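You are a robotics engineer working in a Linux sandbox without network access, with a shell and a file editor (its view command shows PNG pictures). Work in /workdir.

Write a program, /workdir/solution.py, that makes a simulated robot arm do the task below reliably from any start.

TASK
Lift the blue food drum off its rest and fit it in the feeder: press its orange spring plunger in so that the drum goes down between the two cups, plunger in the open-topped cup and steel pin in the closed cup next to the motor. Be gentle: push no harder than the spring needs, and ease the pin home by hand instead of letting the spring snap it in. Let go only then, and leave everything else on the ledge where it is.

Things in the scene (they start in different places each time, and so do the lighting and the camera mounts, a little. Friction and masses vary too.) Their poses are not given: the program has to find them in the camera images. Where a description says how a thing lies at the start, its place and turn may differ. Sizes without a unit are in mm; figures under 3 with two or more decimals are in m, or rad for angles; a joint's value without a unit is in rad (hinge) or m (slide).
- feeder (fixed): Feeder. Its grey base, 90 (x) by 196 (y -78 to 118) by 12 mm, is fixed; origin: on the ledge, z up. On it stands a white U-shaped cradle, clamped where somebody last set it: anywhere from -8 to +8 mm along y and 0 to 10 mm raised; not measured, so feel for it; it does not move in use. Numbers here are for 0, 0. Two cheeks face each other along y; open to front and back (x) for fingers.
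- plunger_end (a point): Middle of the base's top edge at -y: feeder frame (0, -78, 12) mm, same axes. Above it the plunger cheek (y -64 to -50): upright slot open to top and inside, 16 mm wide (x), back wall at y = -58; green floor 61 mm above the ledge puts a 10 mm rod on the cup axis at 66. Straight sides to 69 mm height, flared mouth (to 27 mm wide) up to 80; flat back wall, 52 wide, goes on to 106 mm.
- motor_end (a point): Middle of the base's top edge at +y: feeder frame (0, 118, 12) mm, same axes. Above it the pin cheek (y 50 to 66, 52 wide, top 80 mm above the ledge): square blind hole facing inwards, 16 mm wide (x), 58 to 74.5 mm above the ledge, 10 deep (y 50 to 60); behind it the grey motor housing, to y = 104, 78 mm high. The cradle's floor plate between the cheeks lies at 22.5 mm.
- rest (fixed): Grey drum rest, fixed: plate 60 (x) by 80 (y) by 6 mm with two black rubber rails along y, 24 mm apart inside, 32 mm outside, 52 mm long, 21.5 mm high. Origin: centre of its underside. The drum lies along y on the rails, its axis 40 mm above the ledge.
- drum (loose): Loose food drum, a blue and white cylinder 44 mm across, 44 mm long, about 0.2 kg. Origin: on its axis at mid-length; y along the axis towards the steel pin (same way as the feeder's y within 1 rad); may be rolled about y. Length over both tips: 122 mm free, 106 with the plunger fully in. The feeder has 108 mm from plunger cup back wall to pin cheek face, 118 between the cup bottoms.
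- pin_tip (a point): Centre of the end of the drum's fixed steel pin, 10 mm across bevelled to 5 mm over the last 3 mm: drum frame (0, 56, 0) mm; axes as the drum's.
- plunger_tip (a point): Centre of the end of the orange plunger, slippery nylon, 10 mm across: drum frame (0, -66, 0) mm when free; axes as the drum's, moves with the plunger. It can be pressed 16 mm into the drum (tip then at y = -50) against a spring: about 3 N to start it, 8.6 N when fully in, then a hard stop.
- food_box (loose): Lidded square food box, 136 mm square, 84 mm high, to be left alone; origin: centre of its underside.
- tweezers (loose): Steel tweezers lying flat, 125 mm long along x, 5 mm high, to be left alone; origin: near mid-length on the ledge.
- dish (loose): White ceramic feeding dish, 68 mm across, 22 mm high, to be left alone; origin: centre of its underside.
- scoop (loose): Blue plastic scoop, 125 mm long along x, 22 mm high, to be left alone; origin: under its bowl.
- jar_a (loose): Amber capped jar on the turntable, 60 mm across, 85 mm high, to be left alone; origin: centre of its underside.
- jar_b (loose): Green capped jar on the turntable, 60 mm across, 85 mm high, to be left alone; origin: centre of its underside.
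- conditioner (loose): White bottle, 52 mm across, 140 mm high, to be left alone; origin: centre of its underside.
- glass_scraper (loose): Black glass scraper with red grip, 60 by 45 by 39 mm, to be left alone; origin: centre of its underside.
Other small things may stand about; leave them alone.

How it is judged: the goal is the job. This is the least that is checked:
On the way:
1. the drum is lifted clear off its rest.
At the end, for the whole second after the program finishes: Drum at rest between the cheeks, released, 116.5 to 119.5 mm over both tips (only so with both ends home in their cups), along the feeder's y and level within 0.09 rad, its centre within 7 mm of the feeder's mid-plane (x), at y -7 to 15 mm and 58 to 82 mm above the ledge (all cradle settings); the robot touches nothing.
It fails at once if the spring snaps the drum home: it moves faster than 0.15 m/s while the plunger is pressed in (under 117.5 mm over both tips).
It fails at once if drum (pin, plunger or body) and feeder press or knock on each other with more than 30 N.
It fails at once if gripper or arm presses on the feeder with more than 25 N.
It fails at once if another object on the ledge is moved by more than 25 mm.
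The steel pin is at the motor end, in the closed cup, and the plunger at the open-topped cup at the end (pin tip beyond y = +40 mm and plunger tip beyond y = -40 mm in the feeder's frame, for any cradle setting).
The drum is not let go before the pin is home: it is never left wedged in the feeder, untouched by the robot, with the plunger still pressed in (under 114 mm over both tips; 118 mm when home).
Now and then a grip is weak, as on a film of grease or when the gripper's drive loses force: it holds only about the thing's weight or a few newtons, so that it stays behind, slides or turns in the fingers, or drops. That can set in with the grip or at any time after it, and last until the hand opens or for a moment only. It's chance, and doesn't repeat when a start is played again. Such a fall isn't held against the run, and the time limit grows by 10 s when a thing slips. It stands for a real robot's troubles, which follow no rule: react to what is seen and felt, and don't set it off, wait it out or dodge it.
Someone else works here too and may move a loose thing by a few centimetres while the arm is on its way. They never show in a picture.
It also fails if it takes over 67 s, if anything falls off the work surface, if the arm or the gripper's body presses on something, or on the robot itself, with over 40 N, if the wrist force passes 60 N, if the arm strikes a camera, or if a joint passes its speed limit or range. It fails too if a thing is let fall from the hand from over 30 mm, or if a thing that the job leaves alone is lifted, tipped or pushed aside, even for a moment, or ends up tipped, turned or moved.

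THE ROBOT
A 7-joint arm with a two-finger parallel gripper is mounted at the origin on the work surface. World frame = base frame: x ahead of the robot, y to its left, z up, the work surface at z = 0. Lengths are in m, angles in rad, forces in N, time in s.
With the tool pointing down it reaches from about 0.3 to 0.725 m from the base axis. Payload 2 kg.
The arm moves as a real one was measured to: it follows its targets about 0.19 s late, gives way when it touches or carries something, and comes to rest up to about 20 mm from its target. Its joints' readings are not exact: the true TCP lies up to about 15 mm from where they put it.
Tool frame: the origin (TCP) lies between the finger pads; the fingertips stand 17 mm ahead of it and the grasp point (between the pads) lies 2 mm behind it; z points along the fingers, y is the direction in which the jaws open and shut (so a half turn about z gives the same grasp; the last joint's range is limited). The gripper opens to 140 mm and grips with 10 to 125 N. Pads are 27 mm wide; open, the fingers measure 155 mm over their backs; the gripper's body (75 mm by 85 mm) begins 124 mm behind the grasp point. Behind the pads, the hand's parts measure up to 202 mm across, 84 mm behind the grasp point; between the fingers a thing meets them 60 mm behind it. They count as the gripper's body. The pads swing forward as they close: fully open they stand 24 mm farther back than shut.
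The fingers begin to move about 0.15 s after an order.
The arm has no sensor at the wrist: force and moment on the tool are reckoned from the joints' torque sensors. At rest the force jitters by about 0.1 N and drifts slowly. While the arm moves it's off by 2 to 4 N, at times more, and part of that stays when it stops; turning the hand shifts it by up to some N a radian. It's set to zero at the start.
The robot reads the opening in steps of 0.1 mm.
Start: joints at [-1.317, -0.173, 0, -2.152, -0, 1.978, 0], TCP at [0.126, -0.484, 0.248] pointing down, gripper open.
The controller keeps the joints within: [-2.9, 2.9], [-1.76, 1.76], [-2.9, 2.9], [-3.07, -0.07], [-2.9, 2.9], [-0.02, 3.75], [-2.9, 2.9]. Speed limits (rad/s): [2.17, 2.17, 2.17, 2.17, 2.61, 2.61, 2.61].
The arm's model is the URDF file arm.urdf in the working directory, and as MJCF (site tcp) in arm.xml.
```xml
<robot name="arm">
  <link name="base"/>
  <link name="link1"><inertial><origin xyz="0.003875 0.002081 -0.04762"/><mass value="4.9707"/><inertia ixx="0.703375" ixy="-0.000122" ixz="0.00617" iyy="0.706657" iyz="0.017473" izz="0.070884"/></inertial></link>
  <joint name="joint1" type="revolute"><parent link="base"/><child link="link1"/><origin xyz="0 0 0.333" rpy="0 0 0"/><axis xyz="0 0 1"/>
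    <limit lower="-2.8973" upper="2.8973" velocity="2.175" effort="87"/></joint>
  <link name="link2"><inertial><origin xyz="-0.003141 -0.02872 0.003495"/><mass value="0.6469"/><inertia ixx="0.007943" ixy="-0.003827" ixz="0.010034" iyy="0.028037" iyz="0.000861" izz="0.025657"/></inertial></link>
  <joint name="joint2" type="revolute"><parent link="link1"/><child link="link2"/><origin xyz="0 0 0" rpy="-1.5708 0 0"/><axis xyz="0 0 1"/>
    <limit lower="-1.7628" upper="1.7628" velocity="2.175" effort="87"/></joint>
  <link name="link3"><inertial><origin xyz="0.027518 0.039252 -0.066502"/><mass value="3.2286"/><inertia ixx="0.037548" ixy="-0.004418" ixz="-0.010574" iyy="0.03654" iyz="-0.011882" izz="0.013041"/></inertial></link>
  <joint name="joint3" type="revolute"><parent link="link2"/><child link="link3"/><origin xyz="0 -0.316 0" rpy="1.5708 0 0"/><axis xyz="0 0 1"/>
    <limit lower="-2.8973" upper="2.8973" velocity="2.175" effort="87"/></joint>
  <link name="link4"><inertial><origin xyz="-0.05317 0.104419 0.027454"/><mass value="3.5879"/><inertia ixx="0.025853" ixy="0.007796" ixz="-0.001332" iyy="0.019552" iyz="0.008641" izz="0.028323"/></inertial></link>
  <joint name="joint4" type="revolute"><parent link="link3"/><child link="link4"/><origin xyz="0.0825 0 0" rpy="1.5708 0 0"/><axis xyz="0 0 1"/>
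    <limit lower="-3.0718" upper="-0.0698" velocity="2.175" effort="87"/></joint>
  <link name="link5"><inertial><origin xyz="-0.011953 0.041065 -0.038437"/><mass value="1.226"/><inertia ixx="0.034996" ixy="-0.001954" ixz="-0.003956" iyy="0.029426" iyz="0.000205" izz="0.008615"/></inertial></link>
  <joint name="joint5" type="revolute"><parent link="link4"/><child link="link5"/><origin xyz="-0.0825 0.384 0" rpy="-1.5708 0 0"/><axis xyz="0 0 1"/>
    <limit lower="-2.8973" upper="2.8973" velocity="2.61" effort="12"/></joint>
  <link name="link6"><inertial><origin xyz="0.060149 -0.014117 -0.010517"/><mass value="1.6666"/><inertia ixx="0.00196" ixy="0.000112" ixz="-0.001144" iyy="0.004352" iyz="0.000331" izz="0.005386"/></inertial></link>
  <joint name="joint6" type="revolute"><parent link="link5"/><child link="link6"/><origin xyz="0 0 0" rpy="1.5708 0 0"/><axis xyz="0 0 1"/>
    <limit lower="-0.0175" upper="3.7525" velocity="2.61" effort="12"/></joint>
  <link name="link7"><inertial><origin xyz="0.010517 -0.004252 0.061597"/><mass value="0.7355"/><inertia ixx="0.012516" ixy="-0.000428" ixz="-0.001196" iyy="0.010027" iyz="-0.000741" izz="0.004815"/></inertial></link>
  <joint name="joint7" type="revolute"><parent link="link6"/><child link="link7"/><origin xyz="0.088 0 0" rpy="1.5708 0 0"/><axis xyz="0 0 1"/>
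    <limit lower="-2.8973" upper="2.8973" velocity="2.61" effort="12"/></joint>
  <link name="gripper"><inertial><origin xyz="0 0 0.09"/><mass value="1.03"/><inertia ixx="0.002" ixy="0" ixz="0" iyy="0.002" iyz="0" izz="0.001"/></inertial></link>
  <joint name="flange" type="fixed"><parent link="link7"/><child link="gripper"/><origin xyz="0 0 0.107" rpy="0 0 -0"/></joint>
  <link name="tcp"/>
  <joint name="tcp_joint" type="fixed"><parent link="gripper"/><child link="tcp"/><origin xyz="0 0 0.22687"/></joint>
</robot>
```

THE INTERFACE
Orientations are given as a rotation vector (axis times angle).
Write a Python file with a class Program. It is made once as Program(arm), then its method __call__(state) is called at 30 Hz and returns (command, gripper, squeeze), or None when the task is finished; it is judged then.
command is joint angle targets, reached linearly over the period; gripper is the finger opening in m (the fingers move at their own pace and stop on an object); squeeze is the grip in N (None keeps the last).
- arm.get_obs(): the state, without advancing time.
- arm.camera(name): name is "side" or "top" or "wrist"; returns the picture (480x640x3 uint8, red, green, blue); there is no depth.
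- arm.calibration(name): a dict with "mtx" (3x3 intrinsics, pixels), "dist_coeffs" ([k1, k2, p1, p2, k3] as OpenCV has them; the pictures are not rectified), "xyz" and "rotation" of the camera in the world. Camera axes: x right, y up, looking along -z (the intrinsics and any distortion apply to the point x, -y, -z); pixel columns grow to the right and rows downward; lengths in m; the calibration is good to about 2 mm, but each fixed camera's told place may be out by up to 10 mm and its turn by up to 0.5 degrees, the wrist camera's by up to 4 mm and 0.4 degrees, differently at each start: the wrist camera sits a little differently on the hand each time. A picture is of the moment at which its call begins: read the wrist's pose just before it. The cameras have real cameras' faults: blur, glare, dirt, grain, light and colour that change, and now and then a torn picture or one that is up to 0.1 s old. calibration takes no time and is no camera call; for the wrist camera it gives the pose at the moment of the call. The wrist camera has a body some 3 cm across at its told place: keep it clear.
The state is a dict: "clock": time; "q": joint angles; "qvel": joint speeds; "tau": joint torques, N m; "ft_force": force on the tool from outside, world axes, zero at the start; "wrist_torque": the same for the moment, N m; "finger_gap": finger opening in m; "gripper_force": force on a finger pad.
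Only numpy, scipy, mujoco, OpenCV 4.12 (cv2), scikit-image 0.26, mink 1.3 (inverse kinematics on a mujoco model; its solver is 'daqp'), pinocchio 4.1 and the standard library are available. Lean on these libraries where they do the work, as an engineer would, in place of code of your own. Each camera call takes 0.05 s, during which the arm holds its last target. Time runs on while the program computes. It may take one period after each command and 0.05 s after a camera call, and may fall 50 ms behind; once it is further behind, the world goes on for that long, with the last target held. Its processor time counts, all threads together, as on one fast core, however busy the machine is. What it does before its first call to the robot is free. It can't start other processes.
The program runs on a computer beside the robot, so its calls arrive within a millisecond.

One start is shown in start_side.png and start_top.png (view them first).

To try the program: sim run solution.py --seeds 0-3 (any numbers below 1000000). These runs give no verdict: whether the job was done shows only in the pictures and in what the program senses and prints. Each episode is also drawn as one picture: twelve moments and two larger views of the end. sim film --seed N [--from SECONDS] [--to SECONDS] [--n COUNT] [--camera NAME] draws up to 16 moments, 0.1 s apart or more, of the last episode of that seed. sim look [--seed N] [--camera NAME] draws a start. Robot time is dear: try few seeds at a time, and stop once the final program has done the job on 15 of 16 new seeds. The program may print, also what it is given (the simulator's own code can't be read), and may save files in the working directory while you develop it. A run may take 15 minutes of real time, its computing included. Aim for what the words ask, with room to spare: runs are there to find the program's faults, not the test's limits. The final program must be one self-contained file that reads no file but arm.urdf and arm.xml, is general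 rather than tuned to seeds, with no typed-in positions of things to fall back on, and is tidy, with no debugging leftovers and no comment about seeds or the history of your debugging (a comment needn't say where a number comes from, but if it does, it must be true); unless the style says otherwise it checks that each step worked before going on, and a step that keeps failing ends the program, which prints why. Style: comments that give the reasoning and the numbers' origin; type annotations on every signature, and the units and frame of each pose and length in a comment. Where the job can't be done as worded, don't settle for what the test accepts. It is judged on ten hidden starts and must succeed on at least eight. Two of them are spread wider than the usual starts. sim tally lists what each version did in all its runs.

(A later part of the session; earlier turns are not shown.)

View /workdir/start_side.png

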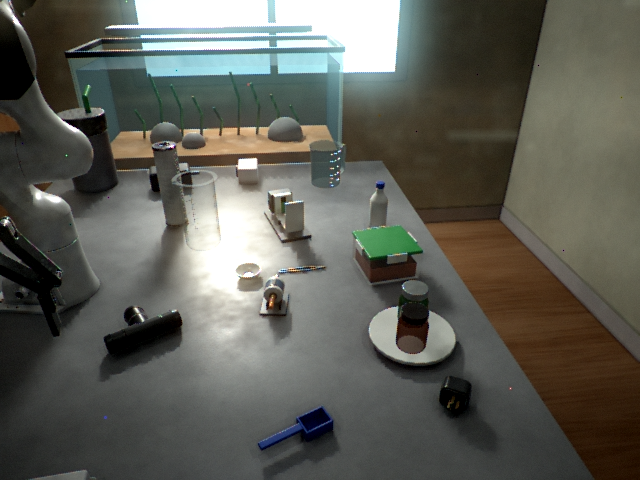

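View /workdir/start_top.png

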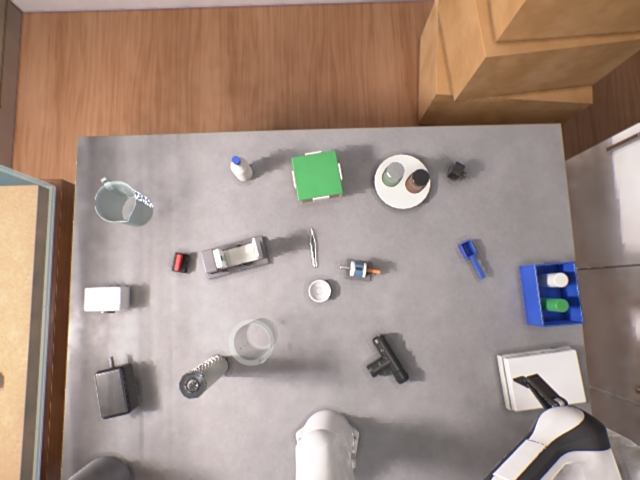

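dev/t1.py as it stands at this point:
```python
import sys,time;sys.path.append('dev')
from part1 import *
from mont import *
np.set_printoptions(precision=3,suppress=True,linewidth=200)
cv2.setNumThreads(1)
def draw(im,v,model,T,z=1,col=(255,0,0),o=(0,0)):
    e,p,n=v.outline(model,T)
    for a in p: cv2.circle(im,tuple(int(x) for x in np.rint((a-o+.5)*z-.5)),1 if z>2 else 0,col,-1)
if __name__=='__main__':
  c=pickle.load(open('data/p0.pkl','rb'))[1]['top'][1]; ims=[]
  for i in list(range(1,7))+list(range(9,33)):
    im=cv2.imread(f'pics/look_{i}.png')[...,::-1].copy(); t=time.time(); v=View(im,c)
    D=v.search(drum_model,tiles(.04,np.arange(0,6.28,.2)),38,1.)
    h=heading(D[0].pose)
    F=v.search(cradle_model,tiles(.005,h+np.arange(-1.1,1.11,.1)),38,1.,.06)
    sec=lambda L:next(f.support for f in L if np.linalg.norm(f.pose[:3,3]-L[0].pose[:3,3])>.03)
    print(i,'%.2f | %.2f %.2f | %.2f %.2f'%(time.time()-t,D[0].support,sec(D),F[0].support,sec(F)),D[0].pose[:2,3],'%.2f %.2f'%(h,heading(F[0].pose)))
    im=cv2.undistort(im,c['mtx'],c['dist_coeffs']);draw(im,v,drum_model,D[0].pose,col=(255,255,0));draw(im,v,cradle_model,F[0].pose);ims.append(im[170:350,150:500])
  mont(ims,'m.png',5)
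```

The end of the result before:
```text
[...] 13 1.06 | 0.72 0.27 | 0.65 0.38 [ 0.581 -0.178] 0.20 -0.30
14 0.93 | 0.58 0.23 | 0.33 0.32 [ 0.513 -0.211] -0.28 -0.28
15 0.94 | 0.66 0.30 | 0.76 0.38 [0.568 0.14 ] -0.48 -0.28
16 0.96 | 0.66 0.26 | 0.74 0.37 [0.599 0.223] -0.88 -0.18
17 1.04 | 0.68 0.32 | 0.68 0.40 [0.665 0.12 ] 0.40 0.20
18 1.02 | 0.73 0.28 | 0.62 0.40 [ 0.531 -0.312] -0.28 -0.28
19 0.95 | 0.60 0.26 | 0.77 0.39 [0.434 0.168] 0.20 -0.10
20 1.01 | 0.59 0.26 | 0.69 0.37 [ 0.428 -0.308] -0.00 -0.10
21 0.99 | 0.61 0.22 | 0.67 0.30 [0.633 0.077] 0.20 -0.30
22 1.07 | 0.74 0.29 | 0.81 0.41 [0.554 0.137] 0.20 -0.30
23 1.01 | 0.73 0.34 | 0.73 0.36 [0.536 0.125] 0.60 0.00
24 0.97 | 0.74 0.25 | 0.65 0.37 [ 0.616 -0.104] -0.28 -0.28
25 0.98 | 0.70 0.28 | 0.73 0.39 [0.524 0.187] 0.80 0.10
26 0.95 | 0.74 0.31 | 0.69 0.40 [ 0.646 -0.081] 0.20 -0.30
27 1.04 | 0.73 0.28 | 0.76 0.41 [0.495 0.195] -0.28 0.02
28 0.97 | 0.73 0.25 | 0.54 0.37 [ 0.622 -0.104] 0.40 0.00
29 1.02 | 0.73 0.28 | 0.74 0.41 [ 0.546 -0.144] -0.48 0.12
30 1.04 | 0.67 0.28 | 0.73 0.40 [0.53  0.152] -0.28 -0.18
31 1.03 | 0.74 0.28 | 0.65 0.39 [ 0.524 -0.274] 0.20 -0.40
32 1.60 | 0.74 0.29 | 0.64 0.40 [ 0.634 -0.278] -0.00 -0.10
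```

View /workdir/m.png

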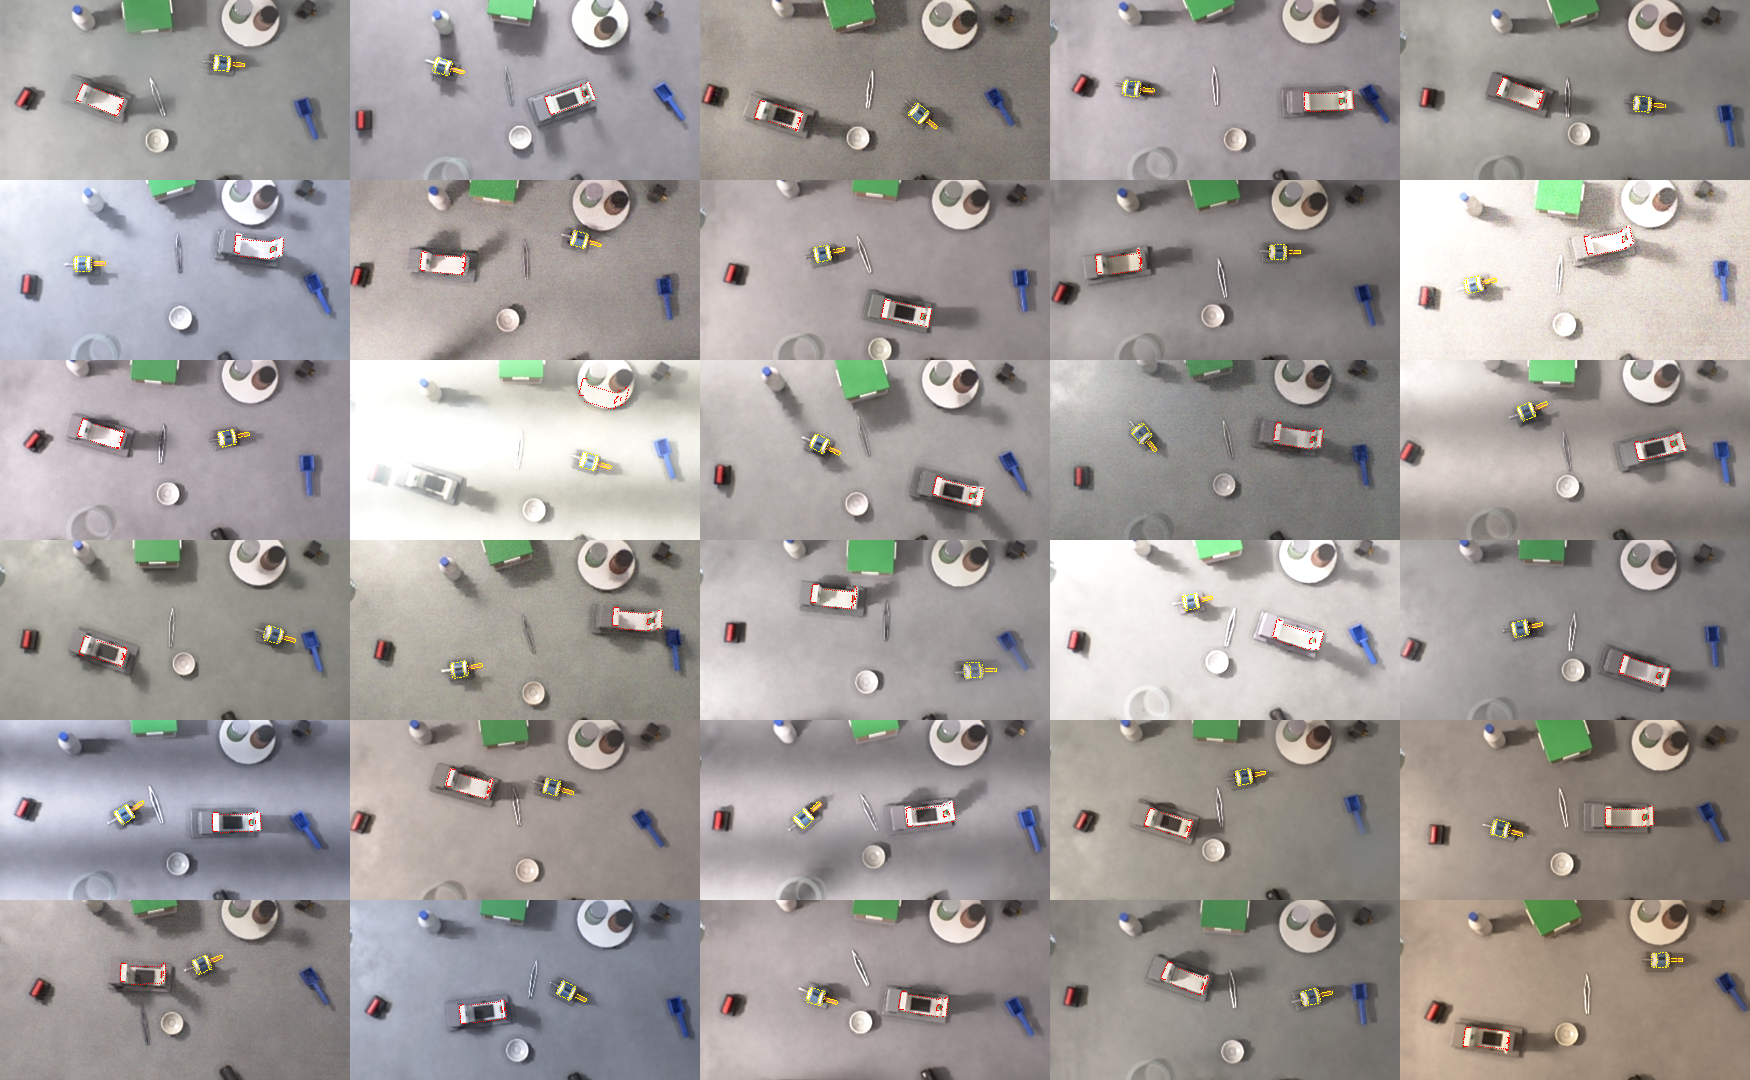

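```bash
cd /workdir; cat > dev/t2.py <<'E'
from t1 import *
ims=[]
for s in (0,1):
    l,p=pickle.load(open(f'data/a{s}.pkl','rb'))
    v=View(p[0][4],p[0][3]);D=v.search(drum_model,tiles(.04,np.arange(0,6.28,.2)),38,1.)[0].pose
    F=v.search(cradle_model,tiles(.005,heading(D)+np.arange(-1.1,1.11,.1)),38,1.,.06)[0].pose
    print(D[:3,3],F[:3,3])
    for k,(tag,n,st,c,im) in enumerate(p):
        if n!='wrist' or tag=='0':continue
        t=time.time();v=View(im,c)
        model,g,ph=(drum_model,D,0.01) if tag=='drum' else (cradle_model,F,.06)
        f0=v.search(model,turned(g,np.arange(-.2,.21,.05)),30,1.5,ph)[0]
        f=v.fit(model,f0.pose,(.01,.01,.01,.015,.015 if tag!='drum' else 1e-4,.05))
        print(tag,'%.2f %.2f %.2f'%(time.time()-t,f0.support,f.support),f.pose[:3,3]*1e3,turn_of(inv(levelled(f.pose))@f.pose),'%.3f'%heading(f.pose))
        if k in(5,8,7,9):
            z=cv2.resize(im[170:390,260:380],None,fx=4,fy=4,interpolation=cv2.INTER_CUBIC);draw(z,v,model,f.pose,4,o=(260,170));ims.append(z)
mont(ims,'m.png',4)
E
OMP_NUM_THREADS=1 python dev/t2.py
```

View /workdir/m.png

```text
[ 0.626 -0.164  0.04 ] [0.518 0.187 0.005]
drum 0.09 0.71 0.90 [ 618.003 -186.745   34.983] [-0.019  0.    -0.   ] -0.083
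drum 0.08 0.72 0.95 [ 619.39  -184.106   36.799] [-0.026  0.    -0.   ] -0.082
drum 0.08 0.71 0.91 [ 620.587 -181.27    38.546] [-0.028  0.    -0.   ] -0.078
feeder 0.31 0.72 0.96 [515.696 169.376  12.265] [-0.016 -0.008  0.   ] -0.314
feeder 0.07 0.72 1.00 [515.198 171.003  10.192] [-0.022 -0.008  0.   ] -0.312
feeder 0.09 0.68 0.91 [515.124 172.877  10.324] [-0.02  -0.008  0.   ] -0.310
closed 0.07 0.64 0.85 [515.069 172.137   9.35 ] [-0.025 -0.011  0.   ] -0.313
id 0.15 0.72 0.89 [515.348 172.184  12.194] [-0.017 -0.012  0.   ] -0.309
id 0.07 0.71 0.98 [514.944 172.061  10.46 ] [-0.02  -0.006  0.   ] -0.310
id 0.09 0.72 0.97 [515.143 172.273  10.806] [-0.021 -0.008  0.   ] -0.313
[0.615 0.245 0.04 ] [ 0.502 -0.131  0.005]
drum 0.08 0.82 0.96 [627.942 213.198  36.82 ] [-0.009  0.    -0.   ] -0.311
drum 0.08 0.80 0.94 [626.919 216.023  38.568] [-0.018  0.    -0.   ] -0.303
drum 0.07 0.74 0.90 [626.101 218.526  38.753] [-0.011  0.    -0.   ] -0.294
feeder 0.06 0.70 0.90 [ 509.357 -164.272    4.501] [-0.033  0.011 -0.   ] 0.339
feeder 0.06 0.67 0.89 [ 510.413 -161.767    4.414] [-0.037  0.013 -0.   ] 0.344
feeder 0.07 0.63 0.85 [ 509.98  -157.004    6.455] [-0.008  0.011 -0.   ] 0.347
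closed 0.07 0.68 0.82 [ 510.515 -159.465    4.982] [-0.031  0.017 -0.   ] 0.348
```

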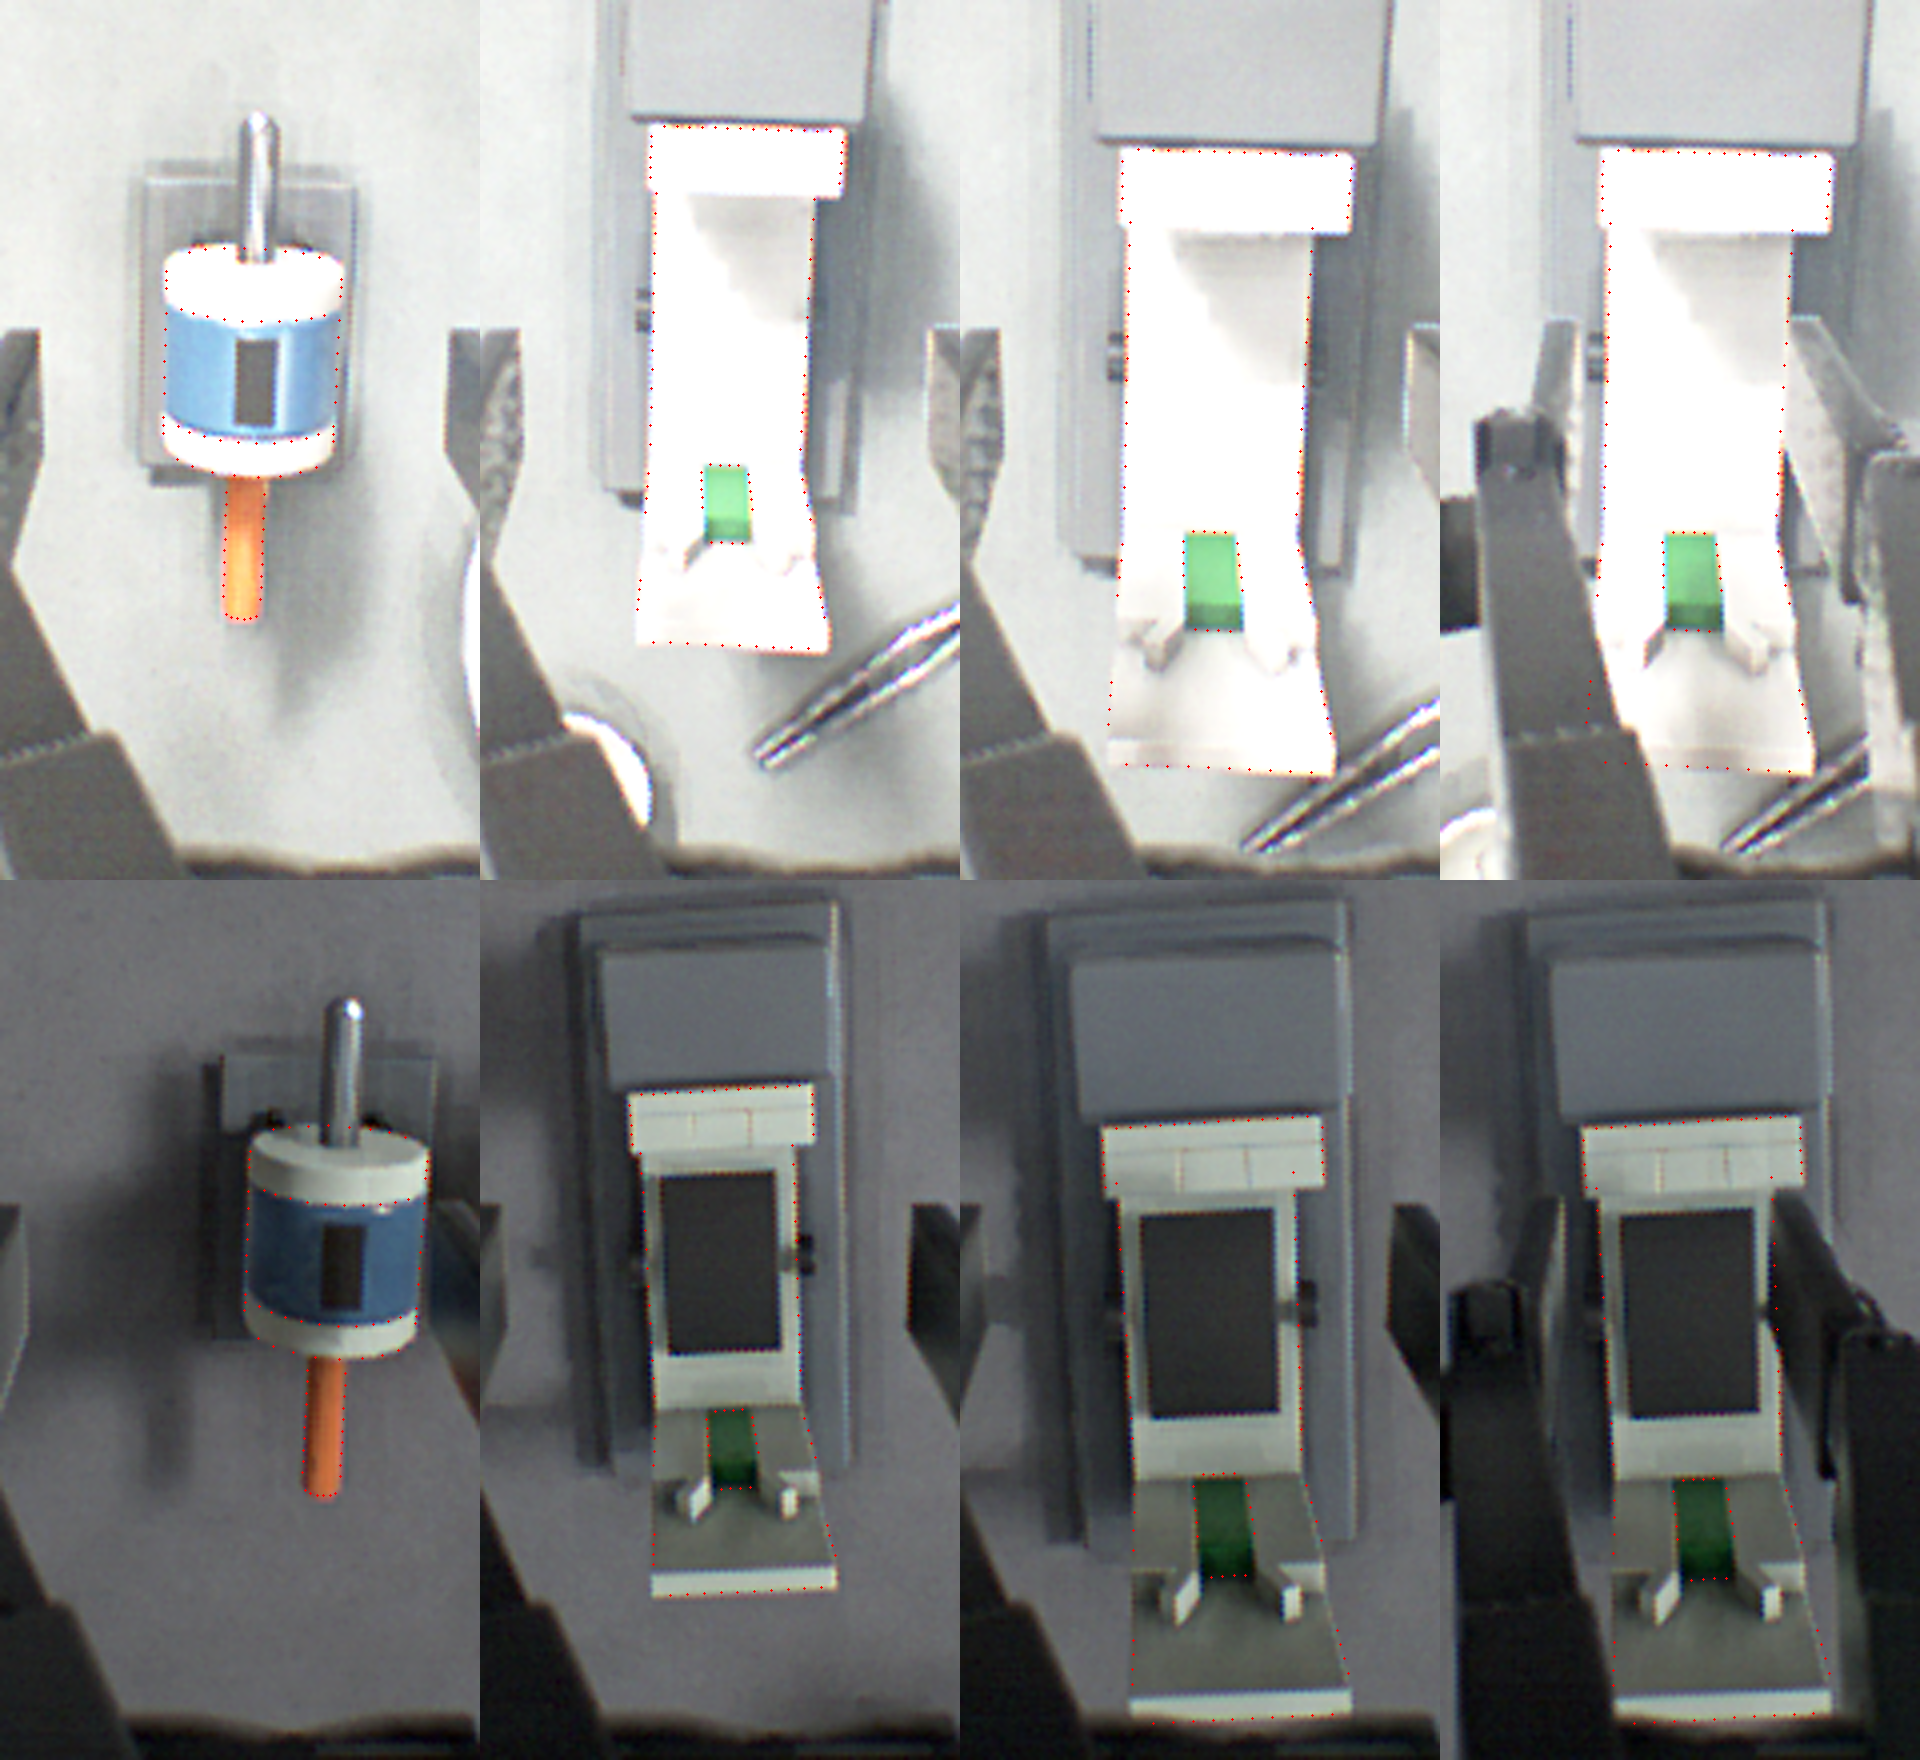

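```bash
cd /workdir; cat > dev/servo_sim.py <<'E'
import numpy as np,mujoco,sys
sys.path.append('dev')
from scipy.spatial.transform import Rotation as Rot
np.set_printoptions(precision=2,suppress=True,linewidth=200)
Kq=np.array([40,30,50,25,35,25,10.]);Dq=np.array([4,6,5,5,3,2,1.]);Kx=np.repeat([400,15.],3);Dx=np.repeat([37,2.],3)
FC=np.array([.9,1.1,.5,.75,.6,.7,.3])
m=mujoco.MjModel.from_xml_path('arm.xml');m.opt.gravity[:]=0;m.opt.timestep=.001;m.dof_solimp[:,:2]=.999,.9999;m.dof_solref[:,0]=.002
d2=mujoco.MjData(m);B=m.body('gripper').id
def jac(q):
    d2.qpos[:]=q;mujoco.mj_kinematics(m,d2);mujoco.mj_comPos(m,d2);J=np.zeros((6,7));Jt=np.zeros((6,7));mujoco.mj_jacBody(m,d2,J[:3],J[3:],B);mujoco.mj_jacSite(m,d2,Jt[:3],Jt[3:],0);return J,Jt,d2.site_xpos[0].copy()
q0=np.array([.37,.25,0,-1.98,0,2.23,2.0])
def run(P,I,ff,kf,lag,fs=1,delay=.05,verbose=False):
    m.dof_frictionloss[:]=FC*fs;d=mujoco.MjData(m);d.qpos[:]=q0;_,Jt,p0=jac(q0)
    def seg(a,b,T): u=np.arange(1,int(T*30)+1)/(T*30);return np.array(a)+(u*u*(3-2*u))[:,None]*np.subtract(b,a)
    W=[((0,0,.1),0),((0,0,0),1.2),((0,0,0),.7),((0,-.02,0),1.8),((0,-.02,0),.7),((0,-.021,0),.2),((0,-.021,0),.6),((0,-.021,-.028),2),((0,-.021,-.028),.5),((0,-.01,-.028),1.5),((0,-.01,-.028),.6)]
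    path=np.vstack([seg(W[i][0],W[i+1][0],W[i+1][1]) for i in range(len(W)-1)]);ends=np.cumsum([int(w[1]*30) for w in W[1:]])-1
    q=q0.copy();Q=[]
    for p in path:
        for k in range(4): _,Jt,pp=jac(q);q=q+np.linalg.pinv(Jt)@np.r_[p0+p-pp,0,0,0]
        Q.append(q)
    d.qpos[:]=Q[0];hist=[Q[0]]*(int(delay*1000)+1);last=Q[0];integ=np.zeros(7);E=[];f=0;ffilt=0
    for i in range(len(Q)):
        J,Jt,pp=jac(d.qpos);K=np.diag(Kq)+J.T@(Kx[:,None]*J);D=np.diag(Dq)+J.T@(Dx[:,None]*J)
        ref=Q[max(i-lag,0)];e=ref-d.qpos;v=(Q[i]-Q[max(i-1,0)])*30;E.append((pp-p0-path[max(i-lag,0)])*1e3)
        ffilt+=.4*(f+np.random.randn()*.7-ffilt);c=-path[i,1]-.006;mod=(3*np.clip(c/.002,0,1)+350*max(c,0))
        integ+=I*np.clip(e,-.01,.01)/30
        tau=D@v+ff*FC*np.tanh((v+kf*e)/.01)+Jt[1]*-mod
        cmd=Q[max(i-1,0)]+P*e+integ+np.linalg.solve(K,tau)
        for k in range(33):
            hist.append(last+(cmd-last)*(k+1)/33);c_=hist.pop(0)
            y=(d.site_xpos[0]-p0)[1] if i else 0;c=-y-.006;f=0 if c<0 else min(3,c*2e4)+350*c+max(c-.016,0)*2e4
            d.qfrc_applied[:]=K@(c_-d.qpos)-D@d.qvel+Jt[1]*f-Jt[2]*4;mujoco.mj_step(m,d)
        last=cmd
    E=np.array(E)
    if verbose: print(E[::3])
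    return 'ends',abs(E[ends[[1,3,5,7,9]]]).max(1),'press',abs(E[ends[1]:ends[3]]).max(0),'desc',abs(E[ends[5]:ends[7]]).max(0),'first',abs(E[:ends[1]]).max(0)
if __name__=='__main__':
  for a in [(1,5,0,0,3),(1,5,.7,5,3),(1,5,.7,10,3),(1.5,8,.7,8,3),(2,10,.7,8,3),(1,8,.7,8,3),(1,4,.9,10,3),(1.5,6,.6,15,3)]:
    for fs,dl in((1,.05),(.7,.07),(1.4,.03)): print(a,fs,*run(*a,fs,dl))
E
OMP_NUM_THREADS=1 python dev/servo_sim.py
```

```text
(1, 5, 0, 0, 3) 1 ends [1.77 0.56 0.24 0.19 0.95] press [1.77 2.2  0.82] desc [1.32 0.67 1.79] first [3.57 1.38 4.26]
(1, 5, 0, 0, 3) 0.7 ends [0.95 0.4  0.23 0.46 0.81] press [1.13 1.64 0.83] desc [0.81 0.3  1.37] first [3.88 1.5  5.45]
(1, 5, 0, 0, 3) 1.4 ends [0.99 0.29 0.18 0.28 0.77] press [2.68 2.29 0.99] desc [1.92 0.87 3.2 ] first [4.16 1.61 2.97]
(1, 5, 0.7, 5, 3) 1 ends [0.73 0.2  0.44 0.53 0.8 ] press [0.67 1.49 1.31] desc [0.9  0.44 1.63] first [2.42 0.94 2.73]
(1, 5, 0.7, 5, 3) 0.7 ends [1.69 0.41 0.56 0.85 0.47] press [1.11 1.91 2.14] desc [1.3  0.56 1.66] first [1.98 0.77 3.28]
(1, 5, 0.7, 5, 3) 1.4 ends [0.37 0.14 0.46 0.25 0.31] press [1.21 1.69 0.71] desc [0.89 0.68 1.84] first [3.14 1.22 1.92]
(1, 5, 0.7, 10, 3) 1 ends [0.42 0.2  0.12 0.48 0.51] press [1.01 1.43 1.24] desc [0.87 0.5  1.63] first [2.42 0.94 2.55]
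(1, 5, 0.7, 10, 3) 0.7 ends [2.17 0.28 0.13 1.42 0.25] press [1.41 1.6  2.38] desc [0.88 0.4  2.06] first [1.98 0.77 3.22]
(1, 5, 0.7, 10, 3) 1.4 ends [0.27 0.18 0.26 0.48 0.49] press [1.53 1.49 0.64] desc [0.85 0.62 1.91] first [3.14 1.22 1.93]
(1.5, 8, 0.7, 8, 3) 1 ends [3.93 0.44 0.11 0.44 0.31] press [4.04 1.31 4.77] desc [1.33 0.52 2.41] first [3.69 1.43 5.4 ]
(1.5, 8, 0.7, 8, 3) 0.7 ends [ 9.89  8.67  2.53  8.84 14.86] press [ 8.19  3.35 11.04] desc [18.33  6.07 19.91] first [ 7.2   2.79 10.85]
(1.5, 8, 0.7, 8, 3) 1.4 ends [0.13 0.2  0.57 0.48 0.41] press [1.21 1.66 1.29] desc [1.83 0.91 2.79] first [2.77 1.07 2.36]
(2, 10, 0.7, 8, 3) 1 ends [ 9.25  6.52  7.99 15.25 36.02] press [10.74  4.21  9.56] desc [24.98  6.44 22.64] first [8.49 3.29 9.96]
(2, 10, 0.7, 8, 3) 0.7 ends [  22.71  143.44  301.45  658.36 1457.54] press [127.47 118.44 108.5 ] desc [1530.83  553.32 1258.83] first [21.05  7.52 25.97]
(2, 10, 0.7, 8, 3) 1.4 ends [0.58 0.37 0.43 0.74 0.18] press [1.52 2.05 1.38] desc [0.9  0.45 2.67] first [2.5  0.97 3.81]
(1, 8, 0.7, 8, 3) 1 ends [1.   0.48 0.24 1.03 0.41] press [1.62 1.18 1.75] desc [1.39 0.58 2.35] first [2.35 0.91 2.85]
(1, 8, 0.7, 8, 3) 0.7 ends [1.75 4.25 8.85 1.14 8.35] press [5.14 2.18 8.91] desc [6.58 2.15 9.12] first [2.72 1.06 4.62]
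(1, 8, 0.7, 8, 3) 1.4 ends [0.37 0.35 0.61 0.39 0.46] press [0.69 1.59 1.21] desc [0.76 0.61 2.86] first [3.04 1.18 2.  ]
(1, 4, 0.9, 10, 3) 1 ends [0.1  0.22 0.21 0.03 0.13] press [0.73 1.5  0.61] desc [0.56 0.36 0.86] first [1.99 0.77 2.55]
(1, 4, 0.9, 10, 3) 0.7 ends [3.26 2.23 4.53 4.61 4.34] press [3.48 1.55 3.72] desc [3.4  1.05 4.78] first [3.05 1.18 3.6 ]
(1, 4, 0.9, 10, 3) 1.4 ends [0.58 0.08 0.36 0.32 0.49] press [1.5  1.37 0.62] desc [0.78 0.58 2.37] first [2.81 1.09 1.85]
(1.5, 6, 0.6, 15, 3) 1 ends [2.42 0.21 0.16 0.74 0.35] press [2.4  1.42 2.42] desc [1.03 0.38 2.2 ] first [2.7  1.05 4.28]
(1.5, 6, 0.6, 15, 3) 0.7 ends [9.06 4.68 5.   6.39 5.21] press [6.27 2.27 9.3 ] desc [ 7.29  1.53 10.19] first [4.94 1.92 8.55]
(1.5, 6, 0.6, 15, 3) 1.4 ends [0.83 0.19 0.27 1.11 0.3 ] press [0.83 1.44 0.68] desc [1.32 0.72 2.25] first [2.97 1.15 2.23]
```

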